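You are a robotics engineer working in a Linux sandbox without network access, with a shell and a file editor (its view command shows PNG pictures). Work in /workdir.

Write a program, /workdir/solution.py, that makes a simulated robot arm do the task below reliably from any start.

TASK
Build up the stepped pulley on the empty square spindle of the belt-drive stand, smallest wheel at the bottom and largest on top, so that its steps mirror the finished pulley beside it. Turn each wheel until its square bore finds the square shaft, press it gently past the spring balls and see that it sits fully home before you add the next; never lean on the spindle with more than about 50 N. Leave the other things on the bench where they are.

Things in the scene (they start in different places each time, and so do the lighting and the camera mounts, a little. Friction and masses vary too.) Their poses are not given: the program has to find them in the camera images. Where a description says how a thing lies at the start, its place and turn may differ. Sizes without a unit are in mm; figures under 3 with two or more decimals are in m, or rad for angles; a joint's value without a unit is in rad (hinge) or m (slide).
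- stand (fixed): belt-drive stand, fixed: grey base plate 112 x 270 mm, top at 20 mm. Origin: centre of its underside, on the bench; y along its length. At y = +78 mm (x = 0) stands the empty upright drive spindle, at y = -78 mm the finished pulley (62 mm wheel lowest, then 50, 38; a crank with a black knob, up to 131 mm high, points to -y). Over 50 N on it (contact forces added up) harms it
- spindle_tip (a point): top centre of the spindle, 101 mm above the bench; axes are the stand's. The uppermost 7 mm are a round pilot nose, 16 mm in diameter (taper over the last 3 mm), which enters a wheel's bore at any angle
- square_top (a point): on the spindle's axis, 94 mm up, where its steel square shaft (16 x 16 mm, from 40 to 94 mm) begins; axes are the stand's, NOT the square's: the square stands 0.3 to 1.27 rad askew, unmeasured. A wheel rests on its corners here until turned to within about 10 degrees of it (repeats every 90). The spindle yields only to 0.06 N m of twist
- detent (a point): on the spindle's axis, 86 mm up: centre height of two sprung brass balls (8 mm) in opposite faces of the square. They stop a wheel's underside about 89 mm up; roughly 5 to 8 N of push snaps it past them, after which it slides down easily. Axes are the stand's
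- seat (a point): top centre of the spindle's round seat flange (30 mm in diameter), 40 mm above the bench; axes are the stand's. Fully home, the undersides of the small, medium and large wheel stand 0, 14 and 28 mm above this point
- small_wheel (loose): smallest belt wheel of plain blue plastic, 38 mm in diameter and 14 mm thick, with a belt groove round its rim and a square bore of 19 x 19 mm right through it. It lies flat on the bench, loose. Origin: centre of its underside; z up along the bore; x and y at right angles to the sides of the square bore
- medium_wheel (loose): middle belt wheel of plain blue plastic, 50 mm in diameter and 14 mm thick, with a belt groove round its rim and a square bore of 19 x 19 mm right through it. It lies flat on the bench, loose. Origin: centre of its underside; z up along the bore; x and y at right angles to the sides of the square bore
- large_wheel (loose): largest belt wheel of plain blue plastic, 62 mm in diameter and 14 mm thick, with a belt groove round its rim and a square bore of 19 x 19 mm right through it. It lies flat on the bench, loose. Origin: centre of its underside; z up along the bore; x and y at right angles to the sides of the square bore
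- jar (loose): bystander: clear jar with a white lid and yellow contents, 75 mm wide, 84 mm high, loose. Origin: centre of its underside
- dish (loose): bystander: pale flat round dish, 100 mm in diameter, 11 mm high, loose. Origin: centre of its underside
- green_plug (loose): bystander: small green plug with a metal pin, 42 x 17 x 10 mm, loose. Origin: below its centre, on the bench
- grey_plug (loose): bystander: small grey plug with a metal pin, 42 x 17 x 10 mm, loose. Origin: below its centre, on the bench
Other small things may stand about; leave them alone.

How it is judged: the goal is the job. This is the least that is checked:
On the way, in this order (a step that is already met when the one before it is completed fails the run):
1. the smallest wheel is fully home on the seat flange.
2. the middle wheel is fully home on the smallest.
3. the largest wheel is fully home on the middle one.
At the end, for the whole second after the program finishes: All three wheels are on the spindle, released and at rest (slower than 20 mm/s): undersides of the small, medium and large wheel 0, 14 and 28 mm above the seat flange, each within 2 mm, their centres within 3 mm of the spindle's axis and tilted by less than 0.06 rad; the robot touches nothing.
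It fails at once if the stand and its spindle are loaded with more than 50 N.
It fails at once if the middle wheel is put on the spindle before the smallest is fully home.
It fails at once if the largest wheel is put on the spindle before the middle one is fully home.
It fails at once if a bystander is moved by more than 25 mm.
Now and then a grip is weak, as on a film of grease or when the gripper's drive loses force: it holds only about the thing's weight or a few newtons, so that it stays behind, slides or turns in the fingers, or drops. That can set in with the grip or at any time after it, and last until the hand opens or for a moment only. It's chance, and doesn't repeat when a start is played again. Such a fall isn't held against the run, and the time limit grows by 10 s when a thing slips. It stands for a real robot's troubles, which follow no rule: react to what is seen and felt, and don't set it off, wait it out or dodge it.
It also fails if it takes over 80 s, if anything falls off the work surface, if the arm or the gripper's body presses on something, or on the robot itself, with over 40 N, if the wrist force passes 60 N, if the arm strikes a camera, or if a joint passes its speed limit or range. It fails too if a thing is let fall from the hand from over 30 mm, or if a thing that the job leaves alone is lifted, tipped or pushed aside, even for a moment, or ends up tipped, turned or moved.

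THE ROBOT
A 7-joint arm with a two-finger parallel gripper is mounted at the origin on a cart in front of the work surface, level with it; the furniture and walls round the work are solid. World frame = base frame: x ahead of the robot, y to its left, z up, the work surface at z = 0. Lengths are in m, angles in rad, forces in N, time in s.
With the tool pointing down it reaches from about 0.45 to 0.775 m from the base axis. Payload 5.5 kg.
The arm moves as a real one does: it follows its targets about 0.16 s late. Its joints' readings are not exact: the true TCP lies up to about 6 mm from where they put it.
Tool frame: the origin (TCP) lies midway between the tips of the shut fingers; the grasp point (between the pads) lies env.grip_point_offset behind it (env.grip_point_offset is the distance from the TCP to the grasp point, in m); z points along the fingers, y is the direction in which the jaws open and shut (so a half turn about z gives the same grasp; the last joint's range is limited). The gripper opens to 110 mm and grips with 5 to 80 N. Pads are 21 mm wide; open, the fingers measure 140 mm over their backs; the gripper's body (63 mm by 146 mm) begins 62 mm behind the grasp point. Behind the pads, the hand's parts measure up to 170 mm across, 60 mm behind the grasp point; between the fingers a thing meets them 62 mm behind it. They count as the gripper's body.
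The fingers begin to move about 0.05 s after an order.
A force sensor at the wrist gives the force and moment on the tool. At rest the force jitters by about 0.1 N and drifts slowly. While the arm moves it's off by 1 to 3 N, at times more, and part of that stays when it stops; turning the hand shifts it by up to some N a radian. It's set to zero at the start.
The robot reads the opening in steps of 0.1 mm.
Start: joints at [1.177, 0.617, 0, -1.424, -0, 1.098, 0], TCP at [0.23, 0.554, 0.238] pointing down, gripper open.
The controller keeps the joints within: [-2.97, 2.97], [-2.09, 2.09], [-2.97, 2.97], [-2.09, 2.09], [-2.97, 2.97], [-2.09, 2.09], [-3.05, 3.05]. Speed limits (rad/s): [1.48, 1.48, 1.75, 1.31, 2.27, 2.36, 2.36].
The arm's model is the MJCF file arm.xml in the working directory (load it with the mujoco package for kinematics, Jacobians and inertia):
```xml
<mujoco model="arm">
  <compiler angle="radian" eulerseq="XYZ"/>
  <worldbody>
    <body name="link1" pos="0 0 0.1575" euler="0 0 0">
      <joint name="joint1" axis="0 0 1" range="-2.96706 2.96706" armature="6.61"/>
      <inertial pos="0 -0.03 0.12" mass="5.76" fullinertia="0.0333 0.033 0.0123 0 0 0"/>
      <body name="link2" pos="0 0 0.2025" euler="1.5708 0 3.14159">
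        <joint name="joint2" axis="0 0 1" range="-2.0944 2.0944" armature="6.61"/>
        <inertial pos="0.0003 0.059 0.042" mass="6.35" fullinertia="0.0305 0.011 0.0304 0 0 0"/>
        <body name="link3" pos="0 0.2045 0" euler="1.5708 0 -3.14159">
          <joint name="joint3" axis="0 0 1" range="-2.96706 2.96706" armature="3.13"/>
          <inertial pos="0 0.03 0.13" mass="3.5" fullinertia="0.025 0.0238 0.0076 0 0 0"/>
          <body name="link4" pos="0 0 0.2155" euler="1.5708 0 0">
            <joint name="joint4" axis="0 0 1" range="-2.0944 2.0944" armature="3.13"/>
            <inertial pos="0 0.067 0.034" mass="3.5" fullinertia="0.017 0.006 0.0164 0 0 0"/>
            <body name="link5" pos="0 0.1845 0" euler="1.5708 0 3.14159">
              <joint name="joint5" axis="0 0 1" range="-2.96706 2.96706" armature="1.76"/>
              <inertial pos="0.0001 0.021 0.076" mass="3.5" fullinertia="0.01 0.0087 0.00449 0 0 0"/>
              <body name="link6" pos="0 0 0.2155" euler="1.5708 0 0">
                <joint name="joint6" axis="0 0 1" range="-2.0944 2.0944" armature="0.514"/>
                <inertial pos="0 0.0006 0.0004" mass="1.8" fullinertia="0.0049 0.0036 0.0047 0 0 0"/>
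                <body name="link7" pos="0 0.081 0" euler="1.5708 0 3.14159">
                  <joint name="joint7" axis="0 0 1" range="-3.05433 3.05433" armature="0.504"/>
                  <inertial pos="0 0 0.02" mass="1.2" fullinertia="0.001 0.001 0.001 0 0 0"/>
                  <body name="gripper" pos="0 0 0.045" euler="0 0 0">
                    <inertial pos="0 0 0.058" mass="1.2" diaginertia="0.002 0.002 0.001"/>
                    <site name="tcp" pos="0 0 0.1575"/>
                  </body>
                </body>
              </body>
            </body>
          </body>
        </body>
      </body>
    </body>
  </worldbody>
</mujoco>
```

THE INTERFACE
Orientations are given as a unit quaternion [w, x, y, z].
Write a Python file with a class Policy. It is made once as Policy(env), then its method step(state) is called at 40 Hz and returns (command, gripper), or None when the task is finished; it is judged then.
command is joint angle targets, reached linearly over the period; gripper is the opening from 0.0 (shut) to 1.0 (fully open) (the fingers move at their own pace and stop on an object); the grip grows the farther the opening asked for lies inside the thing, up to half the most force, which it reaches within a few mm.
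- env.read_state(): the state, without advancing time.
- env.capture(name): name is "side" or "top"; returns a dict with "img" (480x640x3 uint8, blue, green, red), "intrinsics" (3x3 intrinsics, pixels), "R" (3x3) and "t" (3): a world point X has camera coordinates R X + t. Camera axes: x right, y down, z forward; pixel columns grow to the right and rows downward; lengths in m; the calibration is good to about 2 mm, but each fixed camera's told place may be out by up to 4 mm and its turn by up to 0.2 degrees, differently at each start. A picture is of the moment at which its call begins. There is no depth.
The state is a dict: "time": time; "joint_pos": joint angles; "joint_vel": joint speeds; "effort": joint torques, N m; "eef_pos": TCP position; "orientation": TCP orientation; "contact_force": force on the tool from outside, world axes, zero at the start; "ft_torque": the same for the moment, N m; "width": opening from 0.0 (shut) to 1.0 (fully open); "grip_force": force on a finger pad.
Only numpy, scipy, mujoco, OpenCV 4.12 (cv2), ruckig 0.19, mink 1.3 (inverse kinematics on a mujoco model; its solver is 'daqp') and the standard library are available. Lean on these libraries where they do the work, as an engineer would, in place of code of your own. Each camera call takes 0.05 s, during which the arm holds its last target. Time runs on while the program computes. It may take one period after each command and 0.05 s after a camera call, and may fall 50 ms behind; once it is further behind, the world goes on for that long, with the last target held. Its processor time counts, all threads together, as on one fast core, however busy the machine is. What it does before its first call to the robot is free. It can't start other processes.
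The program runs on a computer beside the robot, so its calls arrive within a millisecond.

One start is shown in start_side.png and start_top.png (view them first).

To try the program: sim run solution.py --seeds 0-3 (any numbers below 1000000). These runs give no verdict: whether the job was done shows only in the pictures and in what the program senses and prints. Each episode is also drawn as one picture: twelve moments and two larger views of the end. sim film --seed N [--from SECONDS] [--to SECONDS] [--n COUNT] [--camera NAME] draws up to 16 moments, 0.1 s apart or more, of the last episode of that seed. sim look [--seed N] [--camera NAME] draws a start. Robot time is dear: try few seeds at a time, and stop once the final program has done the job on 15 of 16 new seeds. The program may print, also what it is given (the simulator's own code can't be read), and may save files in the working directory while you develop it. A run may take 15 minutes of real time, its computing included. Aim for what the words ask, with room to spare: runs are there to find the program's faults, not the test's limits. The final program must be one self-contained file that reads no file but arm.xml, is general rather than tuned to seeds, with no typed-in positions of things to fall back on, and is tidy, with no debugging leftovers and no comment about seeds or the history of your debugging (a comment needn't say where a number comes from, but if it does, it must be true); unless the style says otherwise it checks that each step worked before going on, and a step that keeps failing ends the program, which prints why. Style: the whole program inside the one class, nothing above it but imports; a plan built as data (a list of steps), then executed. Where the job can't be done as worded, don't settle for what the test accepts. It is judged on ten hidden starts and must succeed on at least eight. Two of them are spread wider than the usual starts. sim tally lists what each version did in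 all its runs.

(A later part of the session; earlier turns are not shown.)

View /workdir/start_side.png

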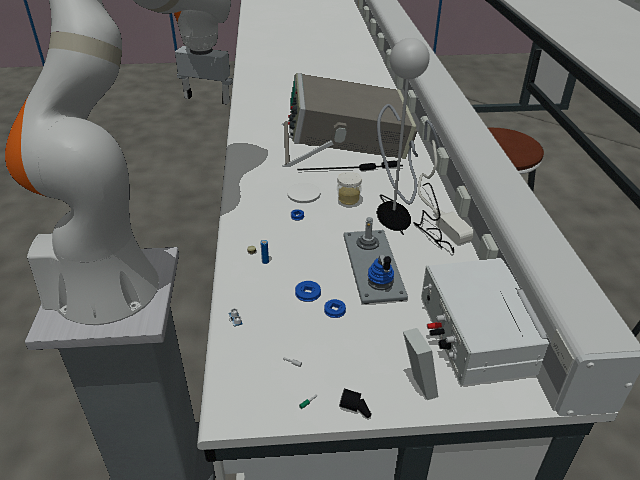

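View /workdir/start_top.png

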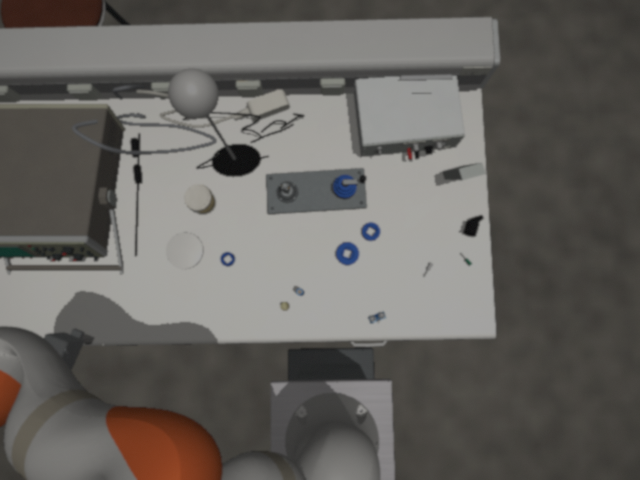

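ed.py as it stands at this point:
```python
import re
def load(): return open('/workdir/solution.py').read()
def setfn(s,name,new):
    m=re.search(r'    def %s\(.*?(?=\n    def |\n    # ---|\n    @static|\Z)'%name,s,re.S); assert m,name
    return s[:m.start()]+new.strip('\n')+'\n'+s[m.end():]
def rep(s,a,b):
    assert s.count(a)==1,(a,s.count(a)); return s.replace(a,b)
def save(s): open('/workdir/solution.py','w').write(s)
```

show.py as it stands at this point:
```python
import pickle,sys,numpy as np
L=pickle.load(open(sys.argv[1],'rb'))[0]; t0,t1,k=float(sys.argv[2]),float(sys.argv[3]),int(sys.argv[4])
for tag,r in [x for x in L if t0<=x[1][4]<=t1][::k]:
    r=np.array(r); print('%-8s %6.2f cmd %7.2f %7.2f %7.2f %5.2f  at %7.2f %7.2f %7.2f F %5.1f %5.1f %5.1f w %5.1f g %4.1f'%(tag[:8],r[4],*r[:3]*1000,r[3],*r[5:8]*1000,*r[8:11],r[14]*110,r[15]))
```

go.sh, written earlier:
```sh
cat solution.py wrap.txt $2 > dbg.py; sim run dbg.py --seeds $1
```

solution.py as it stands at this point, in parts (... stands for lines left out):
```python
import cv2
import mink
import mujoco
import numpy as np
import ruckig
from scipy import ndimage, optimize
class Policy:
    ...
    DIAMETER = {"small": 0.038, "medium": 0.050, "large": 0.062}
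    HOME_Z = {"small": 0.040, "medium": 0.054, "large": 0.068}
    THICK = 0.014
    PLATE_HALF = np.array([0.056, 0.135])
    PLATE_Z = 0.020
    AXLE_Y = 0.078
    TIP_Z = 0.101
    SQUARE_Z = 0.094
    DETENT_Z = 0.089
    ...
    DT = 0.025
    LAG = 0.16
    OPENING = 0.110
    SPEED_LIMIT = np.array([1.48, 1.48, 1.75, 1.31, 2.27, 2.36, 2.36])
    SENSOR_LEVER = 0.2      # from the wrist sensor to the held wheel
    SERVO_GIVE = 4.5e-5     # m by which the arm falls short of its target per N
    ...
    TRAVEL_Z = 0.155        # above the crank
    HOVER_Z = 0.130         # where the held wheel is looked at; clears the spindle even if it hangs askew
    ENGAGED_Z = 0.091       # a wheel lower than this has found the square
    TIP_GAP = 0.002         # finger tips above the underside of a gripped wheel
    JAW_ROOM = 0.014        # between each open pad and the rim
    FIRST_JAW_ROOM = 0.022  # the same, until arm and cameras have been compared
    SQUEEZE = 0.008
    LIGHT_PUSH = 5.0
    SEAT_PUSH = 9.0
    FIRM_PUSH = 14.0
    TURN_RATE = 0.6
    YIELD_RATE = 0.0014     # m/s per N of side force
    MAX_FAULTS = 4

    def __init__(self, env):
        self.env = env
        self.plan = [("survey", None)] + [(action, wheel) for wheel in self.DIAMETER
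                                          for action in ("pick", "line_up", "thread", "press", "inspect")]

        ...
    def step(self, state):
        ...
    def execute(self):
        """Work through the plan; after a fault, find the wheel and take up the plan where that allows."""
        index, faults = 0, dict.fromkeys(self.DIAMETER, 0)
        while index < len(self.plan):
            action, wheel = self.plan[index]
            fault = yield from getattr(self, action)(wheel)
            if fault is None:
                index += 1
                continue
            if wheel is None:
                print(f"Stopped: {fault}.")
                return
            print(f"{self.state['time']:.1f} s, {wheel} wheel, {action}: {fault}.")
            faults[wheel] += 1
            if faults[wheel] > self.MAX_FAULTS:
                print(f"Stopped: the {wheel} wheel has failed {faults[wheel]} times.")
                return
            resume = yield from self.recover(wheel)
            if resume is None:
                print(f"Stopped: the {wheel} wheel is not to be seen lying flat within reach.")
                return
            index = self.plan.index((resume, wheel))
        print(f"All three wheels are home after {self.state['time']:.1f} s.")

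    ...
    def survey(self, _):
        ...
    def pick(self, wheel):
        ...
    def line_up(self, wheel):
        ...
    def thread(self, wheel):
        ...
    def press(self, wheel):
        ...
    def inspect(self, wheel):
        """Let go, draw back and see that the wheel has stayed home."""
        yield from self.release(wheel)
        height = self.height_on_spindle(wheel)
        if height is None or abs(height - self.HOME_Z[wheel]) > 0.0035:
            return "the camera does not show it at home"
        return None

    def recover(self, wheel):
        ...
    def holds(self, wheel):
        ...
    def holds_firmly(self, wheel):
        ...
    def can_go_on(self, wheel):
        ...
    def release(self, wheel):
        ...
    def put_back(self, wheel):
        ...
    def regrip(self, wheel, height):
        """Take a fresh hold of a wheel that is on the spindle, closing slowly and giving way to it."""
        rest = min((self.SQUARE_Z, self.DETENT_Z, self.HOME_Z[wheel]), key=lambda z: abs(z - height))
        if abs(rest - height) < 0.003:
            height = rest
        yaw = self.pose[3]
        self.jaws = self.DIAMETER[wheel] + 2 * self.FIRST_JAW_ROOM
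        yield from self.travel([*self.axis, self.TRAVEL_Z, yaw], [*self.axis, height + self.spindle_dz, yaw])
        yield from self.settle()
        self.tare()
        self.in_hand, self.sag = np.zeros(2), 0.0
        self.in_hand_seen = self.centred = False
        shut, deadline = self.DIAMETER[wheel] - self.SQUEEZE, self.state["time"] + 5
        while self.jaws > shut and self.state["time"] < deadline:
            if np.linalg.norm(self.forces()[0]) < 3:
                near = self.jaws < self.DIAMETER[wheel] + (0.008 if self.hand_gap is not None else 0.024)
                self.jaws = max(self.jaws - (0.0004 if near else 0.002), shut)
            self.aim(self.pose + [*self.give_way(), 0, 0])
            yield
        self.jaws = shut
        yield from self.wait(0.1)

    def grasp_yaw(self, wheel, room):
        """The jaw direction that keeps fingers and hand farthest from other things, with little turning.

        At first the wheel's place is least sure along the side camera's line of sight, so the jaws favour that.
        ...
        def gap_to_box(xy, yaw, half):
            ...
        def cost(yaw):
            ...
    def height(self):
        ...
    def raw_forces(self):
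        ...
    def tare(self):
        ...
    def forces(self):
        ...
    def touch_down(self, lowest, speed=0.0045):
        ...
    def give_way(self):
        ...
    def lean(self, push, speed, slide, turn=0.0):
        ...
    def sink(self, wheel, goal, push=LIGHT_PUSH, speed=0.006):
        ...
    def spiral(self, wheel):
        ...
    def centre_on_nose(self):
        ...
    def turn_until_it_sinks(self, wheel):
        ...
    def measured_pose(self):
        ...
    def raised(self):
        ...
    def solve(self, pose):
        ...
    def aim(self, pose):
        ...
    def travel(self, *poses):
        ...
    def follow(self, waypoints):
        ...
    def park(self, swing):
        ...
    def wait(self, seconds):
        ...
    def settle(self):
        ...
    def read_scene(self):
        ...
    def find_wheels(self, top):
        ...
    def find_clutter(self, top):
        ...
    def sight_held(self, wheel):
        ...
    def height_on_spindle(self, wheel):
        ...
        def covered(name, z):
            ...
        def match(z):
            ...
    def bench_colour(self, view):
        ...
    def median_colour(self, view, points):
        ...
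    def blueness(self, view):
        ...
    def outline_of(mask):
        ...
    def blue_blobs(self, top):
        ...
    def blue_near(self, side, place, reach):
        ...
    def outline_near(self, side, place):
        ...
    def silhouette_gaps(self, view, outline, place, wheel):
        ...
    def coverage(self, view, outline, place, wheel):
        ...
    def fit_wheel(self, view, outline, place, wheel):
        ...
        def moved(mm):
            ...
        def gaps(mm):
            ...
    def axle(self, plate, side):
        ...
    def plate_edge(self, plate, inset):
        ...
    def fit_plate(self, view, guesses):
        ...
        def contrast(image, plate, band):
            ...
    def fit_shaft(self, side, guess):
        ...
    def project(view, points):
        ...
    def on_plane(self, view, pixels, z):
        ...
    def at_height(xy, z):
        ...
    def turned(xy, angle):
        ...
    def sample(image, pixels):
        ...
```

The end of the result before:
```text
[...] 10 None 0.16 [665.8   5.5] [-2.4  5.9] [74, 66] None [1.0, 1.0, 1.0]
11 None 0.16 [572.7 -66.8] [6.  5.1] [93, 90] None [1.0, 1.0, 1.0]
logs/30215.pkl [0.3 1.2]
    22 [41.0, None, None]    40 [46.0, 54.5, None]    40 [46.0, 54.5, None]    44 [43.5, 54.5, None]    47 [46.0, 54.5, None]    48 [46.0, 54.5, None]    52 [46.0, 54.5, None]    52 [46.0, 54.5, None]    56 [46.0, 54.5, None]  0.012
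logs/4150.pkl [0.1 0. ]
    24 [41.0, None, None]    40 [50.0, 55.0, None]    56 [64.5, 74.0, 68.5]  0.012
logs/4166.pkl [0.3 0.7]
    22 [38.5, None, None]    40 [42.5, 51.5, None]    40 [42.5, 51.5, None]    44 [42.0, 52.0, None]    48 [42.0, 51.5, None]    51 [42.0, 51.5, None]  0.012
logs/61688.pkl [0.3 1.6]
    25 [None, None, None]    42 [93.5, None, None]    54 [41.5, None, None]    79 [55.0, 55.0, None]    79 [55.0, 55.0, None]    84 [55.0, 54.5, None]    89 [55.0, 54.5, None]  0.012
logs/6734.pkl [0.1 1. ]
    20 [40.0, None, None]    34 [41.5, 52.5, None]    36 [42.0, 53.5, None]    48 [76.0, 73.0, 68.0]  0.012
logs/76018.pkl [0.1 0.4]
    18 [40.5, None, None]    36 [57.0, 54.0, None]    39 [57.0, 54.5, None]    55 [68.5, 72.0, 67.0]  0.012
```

```bash
cd /workdir; python - <<'E'
from ed import *
s=load()
s=rep(s,"self.HOME_Z[wheel]) > 0.0035","self.HOME_Z[wheel]) > self.SIGHT_DOUBT")
s=rep(s,"    MAX_FAULTS","    SIGHT_DOUBT = 0.0045    # of a height seen on the spindle, the play of the bore included\n    MAX_FAULTS")
s=rep(s,"""        rest = min((self.SQUARE_Z, self.DETENT_Z, self.HOME_Z[wheel]), key=lambda z: abs(z - height))
        if abs(rest - height) < 0.003:
            height = rest
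""","""        if height < self.HOME_Z[wheel] + self.SIGHT_DOUBT:
            height = self.HOME_Z[wheel]
""")
s=rep(s,"""        self.jaws = shut
        yield from self.wait(0.1)
""","""        self.jaws = shut
        yield from self.wait(0.1)
        if height > self.DETENT_Z - self.SIGHT_DOUBT:
            # The spring balls yield to a firm push and the square's corners do not, which tells where it was.
            yield from self.sink(wheel, height - 0.004, self.FIRM_PUSH, 0.012)
            self.sag = height - (self.DETENT_Z if self.height() <= height - 0.004 else self.SQUARE_Z)
""")
save(s)
E
rm logs/*; sh go.sh 3-6
```

```text
seed 3: ran (56.81 s, 0.16 s of it while the program computed)
  peaks (forces smoothed over 0.04 s; joint_speed as a share of its limit): {'wrist_N': 11.55, 'joint_speed': 0.8}
  printed:
    logs/4166.pkl
     10.3  | touch_d 2.1s -1.1 | pick 5.1s w 36.8 | line_up 5.2s e [0.  0.7] gap [1.8 0.1] sag 0.0 sh 0.94
     18.6  | thread 3.1s h 91.0 peak lift 0.2 side 0.1 | press 4.2s h 39.3 peak lift 11.9 side 3.2 | inspect 0.9s seen 39.0
     27.0  | touch_d 1.1s -1.3 | pick 3.4s w 48.8 | line_up 4.9s e [0.  1.8] gap [2.  0.3] sag 0.0 sh 1.0
     39.3  | centre_ 2.5s daxis [-0.3  0.1] e [0.  1.8] | turn_un 1.9s turned -0.91 | thread 7.9s h 91.1 peak lift 6.4 side 5.0 | press 3.5s h 53.2 peak lift 12.3 side 3.6 | inspect 0.9s seen 51.5
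     47.5  | touch_d 1.0s -1.1 | pick 3.3s w 60.9 | line_up 5.0s e [0.  0.2] gap [2.  0.3] sag 0.3 sh 1.0
     55.5  | turn_un 1.7s turned 0.83 | thread 4.2s h 90.9 peak lift 6.8 side 1.6 | press 2.9s h 67.1 peak lift 13.3 side 4.0 | inspect 0.9s seen 66.0
    All three wheels are home after 55.5 s.
seed 4: ran (57.09 s, 0.14 s of it while the program computed)
  peaks (forces smoothed over 0.04 s; joint_speed as a share of its limit): {'wrist_N': 12.95, 'joint_speed': 0.8}
  printed:
    logs/30215.pkl
     10.4  | touch_d 2.2s -1.2 | pick 5.5s w 36.8 | line_up 5.0s e [ 0. -2.] gap [-1.4  3.8] sag 0.0 sh 1.0
     18.8  | thread 3.2s h 91.0 peak lift 0.3 side 0.5 | press 4.2s h 39.5 peak lift 11.0 side 2.8 | inspect 0.9s seen 41.0
     28.1  | touch_d 1.0s -1.0 | pick 3.7s w 48.8 | line_up 5.6s e [ 0.  -1.1] gap [-1.1  4.1] sag 0.0 sh 1.0
     40.1  | centre_ 2.8s daxis [0.3 1. ] e [ 0.  -1.1] | turn_un 1.3s turned 0.57 | thread 7.5s h 91.1 peak lift 6.8 side 4.9 | press 3.6s h 53.4 peak lift 12.7 side 4.4 | inspect 0.9s seen 54.5
     48.7  | touch_d 1.0s -1.1 | pick 3.5s w 60.9 | line_up 5.1s e [0.  1.9] gap [-1.1  4.1] sag 0.1 sh 1.0
     55.7  | turn_un 0.8s turned -0.25 | thread 3.3s h 91.0 peak lift 5.7 side 1.2 | press 2.9s h 67.3 peak lift 12.3 side 4.4 | inspect 0.9s seen 68.0
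    All three wheels are home after 55.7 s.
seed 5: ran (56.77 s, 0.14 s of it while the program computed)
  peaks (forces smoothed over 0.04 s; joint_speed as a share of its limit): {'wrist_N': 18.15, 'joint_speed': 0.8}
  printed:
    logs/61688.pkl
     10.5  | touch_d 2.2s -1.2 | pick 5.5s w 37.0 | line_up 5.1s e [0.  2.2] gap [-1.3 11.5] sag 0.0 sh 1.0
     19.6  | thread 3.8s h 91.0 peak lift 4.5 side 2.6 | press 4.3s h 39.4 peak lift 12.0 side 2.7 | inspect 0.9s seen 41.5
     28.3  | touch_d 1.0s -1.2 | pick 3.6s w 48.8 | line_up 5.2s e [0.  3.7] gap [-1.6 12.1] sag 0.0 sh 1.0
     40.3  | centre_ 2.4s daxis [0.8 4.2] e [0.  3.7] | turn_un 1.0s turned -0.41 | thread 7.6s h 91.0 peak lift 7.3 side 4.2 | press 3.5s h 53.3 peak lift 12.6 side 2.9 | inspect 0.9s seen 55.0
     49.0  | touch_d 1.0s -1.0 | pick 3.5s w 60.9 | line_up 5.1s e [ 0.  -0.5] gap [-1.6 12.1] sag 0.4 sh 1.0
     55.4  | thread 2.8s h 90.9 peak lift 0.4 side 0.6 | press 2.8s h 67.1 peak lift 13.1 side 3.1 | inspect 0.9s seen 69.5
    All three wheels are home after 55.4 s.
seed 6: ran (63.53 s, 0.15 s of it while the program computed)
  peaks (forces smoothed over 0.04 s; joint_speed as a share of its limit): {'wrist_N': 20.41, 'joint_speed': 0.8}
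  printed:
    logs/92115.pkl
     10.4  | touch_d 2.2s -1.2 | pick 5.3s w 36.8 | line_up 5.0s e [0.  4.5] gap [5.5 9.6] sag 0.0 sh 1.0
     22.8  | centre_ 2.5s daxis [0.2 1.6] e [0.  4.5] | turn_un 1.4s turned 0.59 | thread 7.2s h 91.3 peak lift 6.9 side 4.4 | press 4.3s h 39.5 peak lift 13.0 side 3.6 | inspect 0.9s seen 40.0
    27.5 s, medium wheel, pick: the jaws did not get a firm grip on its full width.
     28.9  | touch_d 1.1s -1.4 | pick 4.7s w 77.9 | recover 1.4s 
     37.9  | touch_d 1.0s -1.2 | pick 3.8s w 48.8 | line_up 5.2s e [ 0.  -2.8] gap [ 5.3 10.2] sag 0.0 sh 1.0
     45.9  | turn_un 1.0s turned 0.36 | thread 3.5s h 91.2 peak lift 6.2 side 1.3 | press 3.6s h 53.5 peak lift 13.3 side 3.6 | inspect 0.9s seen 54.5
     54.9  | touch_d 1.0s -1.2 | pick 3.7s w 60.9 | line_up 5.3s e [0.  2.9] gap [ 5.1 10.4] sag 0.0 sh 1.0
     62.2  | turn_un 1.0s turned -0.40 | thread 3.6s h 91.0 peak lift 6.6 side 1.5 | press 2.8s h 67.1 peak lift 12.1 side 3.1 | inspect 0.9s seen 68.5
    All three wheels are home after 62.2 s.
seed 3 drawn, picture: /workdir/pics/film_24_3.png
seed 4 drawn, picture: /workdir/pics/film_24_4.png
seed 5 drawn, picture: /workdir/pics/film_24_5.png
seed 6 drawn, picture: /workdir/pics/film_24_6.png
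4 run
```

```bash
cd /workdir; python show.py logs/92115.pkl 25 27.6 3; sh go.sh 7-12
```

View /workdir/pics/film_24_5.png

```text
touch_do  25.00 cmd  430.33  324.06    0.91 -0.08  at  430.34  324.07    1.64 F   0.1   0.0   0.0 w  77.9 g  0.0
touch_do  25.07 cmd  430.33  324.06    0.57 -0.08  at  430.34  324.07    1.35 F   0.0  -0.0   0.3 w  77.9 g  0.0
touch_do  25.15 cmd  430.33  324.06    0.24 -0.08  at  430.34  324.07    1.03 F  -0.0   0.0   0.2 w  77.9 g  0.0
touch_do  25.23 cmd  430.33  324.06   -0.10 -0.08  at  430.33  324.07    0.70 F   0.1   0.0   0.2 w  77.9 g  0.0
touch_do  25.30 cmd  430.33  324.06   -0.44 -0.08  at  430.33  324.07    0.36 F   0.0   0.1   0.4 w  77.9 g  0.0
touch_do  25.38 cmd  430.33  324.06   -0.78 -0.08  at  430.34  324.07    0.03 F   0.0   0.0   0.3 w  77.9 g  0.0
touch_do  25.45 cmd  430.33  324.06   -1.11 -0.08  at  430.33  324.07   -0.31 F   0.1   0.1   0.2 w  77.9 g  0.0
touch_do  25.52 cmd  430.33  324.06   -1.45 -0.08  at  430.34  324.07   -0.65 F   0.0   0.0  -0.2 w  77.9 g  0.0
touch_do  25.60 cmd  430.33  324.06   -1.79 -0.08  at  430.33  324.07   -0.99 F   0.0   0.0   0.0 w  77.9 g  0.0
touch_do  25.68 cmd  430.33  324.06   -2.13 -0.08  at  430.34  324.07   -1.32 F   0.4  -0.2   2.2 w  77.9 g  1.4
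touch_do  25.75 cmd  430.33  324.06    0.61 -0.08  at  430.35  324.08   -1.40 F  -0.7  -3.1  14.2 w  77.9 g  7.3
touch_do  25.82 cmd  430.33  324.06    0.61 -0.08  at  430.33  324.06   -0.76 F   0.0   0.0  -0.1 w  77.9 g  0.0
pick      25.90 cmd  430.33  324.06    0.61 -0.08  at  430.35  324.07   -0.03 F  -0.0   0.0   0.1 w  77.9 g  0.0
pick      25.98 cmd  430.33  324.06    0.61 -0.08  at  430.35  324.08    0.34 F  -0.0   0.0   0.0 w  74.9 g  0.0
pick      26.05 cmd  430.33  324.06    0.61 -0.08  at  430.35  324.07    0.50 F   0.1   0.2  -0.0 w  53.3 g  0.0
pick      26.12 cmd  430.33  324.06    0.61 -0.08  at  430.33  324.07    0.56 F  -0.0   0.1  -0.4 w  48.8 g 40.0
pick      26.20 cmd  430.33  324.06    0.61 -0.08  at  430.33  324.06    0.58 F  -0.0   0.0  -0.4 w  48.8 g 40.0
pick      26.27 cmd  430.33  324.06    0.61 -0.08  at  430.33  324.06    0.59 F   0.1   0.1  -0.4 w  49.1 g 24.3
pick      26.35 cmd  430.33  324.06    0.61 -0.08  at  430.33  324.06    0.59 F   0.0   0.0  -0.5 w  49.3 g 15.2
pick      26.43 cmd  430.33  324.06    0.61 -0.08  at  430.33  324.06    0.60 F  -0.0  -0.0  -0.0 w  52.3 g  0.0
pick      26.50 cmd  430.33  324.06    0.61 -0.08  at  430.33  324.06    0.61 F  -0.1   0.0  -0.2 w  70.8 g  0.0
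pick      26.57 cmd  430.33  324.06    0.61 -0.08  at  430.33  324.07    0.61 F  -0.0   0.0  -0.2 w  76.6 g  0.0
pick      26.65 cmd  430.33  324.06    0.61 -0.08  at  430.33  324.07    0.61 F  -0.0   0.0  -0.1 w  77.7 g  0.0
pick      26.73 cmd  430.33  324.06    0.61 -0.08  at  430.33  324.07    0.61 F   0.0   0.1  -0.1 w  77.9 g  0.0
pick      26.80 cmd  430.33  324.06    0.61 -0.08  at  430.33  324.07    0.61 F   0.0   0.0  -0.2 w  68.9 g  0.0
pick      26.88 cmd  430.33  324.06    0.61 -0.08  at  430.34  324.07    0.61 F  -0.0   0.1  -0.2 w  49.1 g 39.6
pick      26.95 cmd  430.33  324.06    0.61 -0.08  at  430.34  324.06    0.61 F   0.0   0.0  -0.2 w  48.8 g 40.0
pick      27.02 cmd  430.33  324.06    0.61 -0.08  at  430.33  324.07    0.61 F  -0.0   0.1  -0.2 w  48.8 g 40.0
pick      27.10 cmd  430.33  324.06    0.61 -0.08  at  430.33  324.07    0.61 F   0.0   0.0  -0.1 w  49.4 g 10.0
pick      27.18 cmd  430.33  324.06    0.61 -0.08  at  430.34  324.07    0.61 F   0.1   0.1  -0.0 w  49.4 g  6.0
pick      27.25 cmd  430.33  324.06    0.61 -0.08  at  430.33  324.07    0.61 F  -0.0   0.0  -0.1 w  58.5 g  0.0
pick      27.32 cmd  430.33  324.06    0.61 -0.08  at  430.34  324.07    0.61 F   0.0   0.0   0.0 w  73.8 g  0.0
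pick      27.40 cmd  430.33  324.06    0.61 -0.08  at  430.34  324.07    0.61 F  -0.0   0.0  -0.2 w  77.1 g  0.0
pick      27.48 cmd  430.33  324.06    0.61 -0.08  at  430.34  324.07    0.61 F   0.0   0.0  -0.1 w  77.8 g  0.0
recover   27.55 cmd  430.33  324.06    0.91 -0.08  at  430.33  324.06    0.61 F  -0.0   0.0  -0.3 w  77.9 g  0.0
seed 7: ran (57.49 s, 0.14 s of it while the program computed)
  peaks (forces smoothed over 0.04 s; joint_speed as a share of its limit): {'wrist_N': 14.6, 'joint_speed': 0.8}
  printed:
    logs/86565.pkl
    share 0.69
      7.4  | touch_d 2.1s -1.0 | pick 5.1s w 36.8 | line_up 2.3s e [0. 0.] gap None sag 0.0 sh 0.69
    7.4 s, small wheel, line_up: it is no longer level in the fingers.
     12.3  | touch_d 1.2s None | recover 5.0s 
     20.5  | touch_d 1.0s -1.0 | pick 3.0s w 37.0 | line_up 5.2s e [ 0.  -0.5] gap [-1.8  7.8] sag 0.0 sh 0.81
     34.0  | centre_ 2.7s daxis [-0.7  0.4] e [ 0.  -0.5] | turn_un 1.9s turned 0.96 | thread 8.2s h 91.0 peak lift 6.8 side 4.5 | press 4.3s h 39.2 peak lift 12.5 side 4.7 | inspect 1.0s seen 41.0
     42.7  | touch_d 1.1s -1.3 | pick 3.6s w 48.8 | line_up 5.1s e [0. 1.] gap [-0.9  8.4] sag 0.0 sh 0.91
     52.3  | turn_un 2.5s turned -1.22 | thread 5.1s h 90.5 peak lift 6.5 side 1.0 | press 3.6s h 53.0 peak lift 12.7 side 3.5 | inspect 0.9s seen None
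    52.3 s, medium wheel, inspect: the camera does not show it at home.
     56.1  | recover 3.9s 
    Stopped: the medium wheel is not to be seen lying flat within reach.
seed 8: ran (56.73 s, 0.15 s of it while the program computed)
  peaks (forces smoothed over 0.04 s; joint_speed as a share of its limit): {'wrist_N': 12.46, 'joint_speed': 0.8}
  printed:
    logs/46475.pkl
     10.4  | touch_d 2.1s -1.1 | pick 5.3s w 37.0 | line_up 5.1s e [0.  1.8] gap [ 1.4 -1.1] sag 0.0 sh 1.0
     18.7  | thread 3.2s h 91.0 peak lift 0.1 side 0.6 | press 4.2s h 39.3 peak lift 13.3 side 3.4 | inspect 0.9s seen 40.0
     27.1  | touch_d 1.0s -1.1 | pick 3.4s w 48.8 | line_up 5.0s e [0.  1.2] gap [ 1.7 -1. ] sag 0.0 sh 1.0
     39.5  | centre_ 2.8s daxis [0.3 1.3] e [0.  1.2] | turn_un 1.7s turned -0.83 | thread 8.0s h 91.3 peak lift 6.8 side 4.5 | press 3.5s h 53.4 peak lift 13.3 side 3.0 | inspect 0.9s seen 54.0
     47.9  | touch_d 1.0s -1.1 | pick 3.4s w 60.9 | line_up 5.0s e [ 0.  -0.5] gap [ 1.6 -0.8] sag 0.0 sh 1.0
     55.4  | turn_un 1.3s turned 0.59 | thread 3.8s h 91.3 peak lift 7.1 side 1.5 | press 2.8s h 67.3 peak lift 13.1 side 3.3 | inspect 0.9s seen 68.5
    All three wheels are home after 55.4 s.
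seed 9: ran (63.36 s, 0.16 s of it while the program computed)
  peaks (forces smoothed over 0.04 s; joint_speed as a share of its limit): {'wrist_N': 18.48, 'joint_speed': 0.8}
  printed:
    logs/72470.pkl
     10.1  | touch_d 2.2s -1.2 | pick 5.3s w 36.8 | line_up 4.8s e [0.  3.9] gap [-3.3  8.7] sag 0.0 sh 1.0
     21.8  | centre_ 2.4s daxis [-0.3  1.9] e [0.  3.9] | turn_un 0.7s turned 0.19 | thread 6.5s h 91.2 peak lift 7.3 side 4.7 | press 4.2s h 39.7 peak lift 16.1 side 4.6 | inspect 1.0s seen 41.0
     30.6  | touch_d 1.0s -1.0 | pick 3.4s w 48.8 | line_up 5.4s e [ 0.  -1.7] gap [-3.3  8.7] sag 0.1 sh 1.0
    32.6 s, medium wheel, thread: the grip gave way.
     36.7  | thread 2.0s h 95.0 peak lift 0.5 side 0.1 | regrip 3.0s h 93.4 peak lift 19.5 side 3.9 | recover 4.1s 
     46.0  | centre_ 2.6s daxis [0. 0.] e [-0.1  0.2] | turn_un 1.5s turned 0.70 | thread 4.9s h 91.7 peak lift 15.5 side 5.0 | press 3.5s h 53.9 peak lift 17.0 side 4.9 | inspect 0.9s seen 54.0
     54.6  | touch_d 1.0s -1.1 | pick 3.6s w 60.9 | line_up 5.0s e [0.  0.6] gap [-3.3  8.7] sag 0.2 sh 1.0
     62.0  | turn_un 1.2s turned 0.50 | thread 3.6s h 91.1 peak lift 8.3 side 1.6 | press 2.8s h 67.3 peak lift 16.7 side 4.5 | inspect 0.9s seen 68.0
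    All three wheels are home after 62.0 s.
seed 10: ran (55.55 s, 0.15 s of it while the program computed)
  peaks (forces smoothed over 0.04 s; joint_speed as a share of its limit): {'wrist_N': 12.32, 'joint_speed': 0.8}
  printed:
    logs/73380.pkl
     10.3  | touch_d 2.2s -1.2 | pick 5.1s w 37.0 | line_up 5.2s e [0.  0.4] gap [ 0.  12.5] sag 0.0 sh 1.0
     23.0  | centre_ 2.8s daxis [0.4 1.8] e [0.  0.4] | turn_un 1.3s turned 0.57 | thread 7.5s h 91.4 peak lift 6.8 side 4.8 | press 4.3s h 39.5 peak lift 12.9 side 3.6 | inspect 0.9s seen 41.0
     31.7  | touch_d 1.0s -1.1 | pick 3.5s w 48.8 | line_up 5.2s e [0.  2.2] gap [-0.  12.6] sag 0.0 sh 1.0
     38.9  | thread 2.8s h 90.9 peak lift 0.4 side 0.2 | press 3.5s h 53.4 peak lift 12.1 side 3.8 | inspect 0.9s seen 55.5
     47.2  | touch_d 1.1s -1.4 | pick 3.4s w 60.9 | line_up 5.0s e [ 0.  -0.7] gap [ 0.  12.9] sag 0.0 sh 1.0
     54.2  | turn_un 0.6s turned 0.14 | thread 3.1s h 91.0 peak lift 5.1 side 1.0 | press 2.9s h 67.4 peak lift 12.1 side 3.0 | inspect 0.9s seen 69.5
    All three wheels are home after 54.2 s.
seed 11: ran (55.97 s, 0.17 s of it while the program computed)
  peaks (forces smoothed over 0.04 s; joint_speed as a share of its limit): {'wrist_N': 15.85, 'joint_speed': 0.8}
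  printed:
    logs/52144.pkl
     10.1  | touch_d 2.2s -1.2 | pick 4.9s w 36.8 | line_up 5.2s e [0.  1.4] gap [2.3 9.6] sag 0.0 sh 1.0
     18.5  | thread 3.2s h 91.0 peak lift 1.7 side 2.0 | press 4.3s h 39.6 peak lift 15.8 side 4.1 | inspect 1.0s seen 40.5
     27.4  | touch_d 1.0s -1.1 | pick 3.7s w 48.8 | line_up 5.2s e [ 0.  -0.6] gap [2.5 9.9] sag 0.0 sh 1.0
     39.4  | centre_ 2.5s daxis [0.5 2.1] e [ 0.  -0.6] | turn_un 1.2s turned 0.49 | thread 7.2s h 91.3 peak lift 7.9 side 4.1 | press 3.8s h 53.5 peak lift 15.2 side 4.0 | inspect 1.0s seen 55.5
     48.2  | touch_d 1.0s -1.1 | pick 3.8s w 60.9 | line_up 5.0s e [0.  0.1] gap [2.5 9.9] sag 0.1 sh 1.0
     54.6  | thread 2.7s h 90.9 peak lift 0.5 side 0.1 | press 2.8s h 67.3 peak lift 15.4 side 4.5 | inspect 0.9s seen 69.5
    All three wheels are home after 54.6 s.
seed 12: ran (57.31 s, 0.13 s of it while the program computed)
  peaks (forces smoothed over 0.04 s; joint_speed as a share of its limit): {'wrist_N': 17.73, 'joint_speed': 0.8}
  printed:
    logs/16272.pkl
     10.4  | touch_d 2.2s -1.1 | pick 5.3s w 37.0 | line_up 5.0s e [ 0.  -0.8] gap [-4.8  7. ] sag 0.0 sh 1.0
     23.0  | centre_ 2.5s daxis [0.2 1.6] e [ 0.  -0.8] | turn_un 1.5s turned 0.68 | thread 7.4s h 91.2 peak lift 7.3 side 4.7 | press 4.2s h 39.4 peak lift 13.7 side 3.3 | inspect 1.0s seen 40.5
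     31.3  | touch_d 1.1s -1.4 | pick 3.4s w 48.8 | line_up 4.9s e [0.  0.9] gap [-4.4  7.5] sag 0.0 sh 1.0
     39.8  | turn_un 1.6s turned -0.74 | thread 4.1s h 91.1 peak lift 7.1 side 1.6 | press 3.5s h 53.3 peak lift 12.4 side 3.4 | inspect 0.9s seen 54.0
     48.9  | touch_d 0.9s -1.0 | pick 3.5s w 60.9 | line_up 5.5s e [0.  3.5] gap [-4.4  7.5] sag 0.4 sh 1.0
     56.0  | turn_un 0.8s turned -0.31 | thread 3.4s h 90.6 peak lift 6.8 side 1.6 | press 2.8s h 66.8 peak lift 13.2 side 3.6 | inspect 0.9s seen 67.0
    All three wheels are home after 56.0 s.
seed 7 drawn, picture: /workdir/pics/film_30_7.png
seed 8 drawn, picture: /workdir/pics/film_30_8.png
seed 9 drawn, picture: /workdir/pics/film_30_9.png
seed 10 drawn, picture: /workdir/pics/film_30_10.png
seed 11 drawn, picture: /workdir/pics/film_30_11.png
seed 12 drawn, picture: /workdir/pics/film_30_12.png
6 run
```

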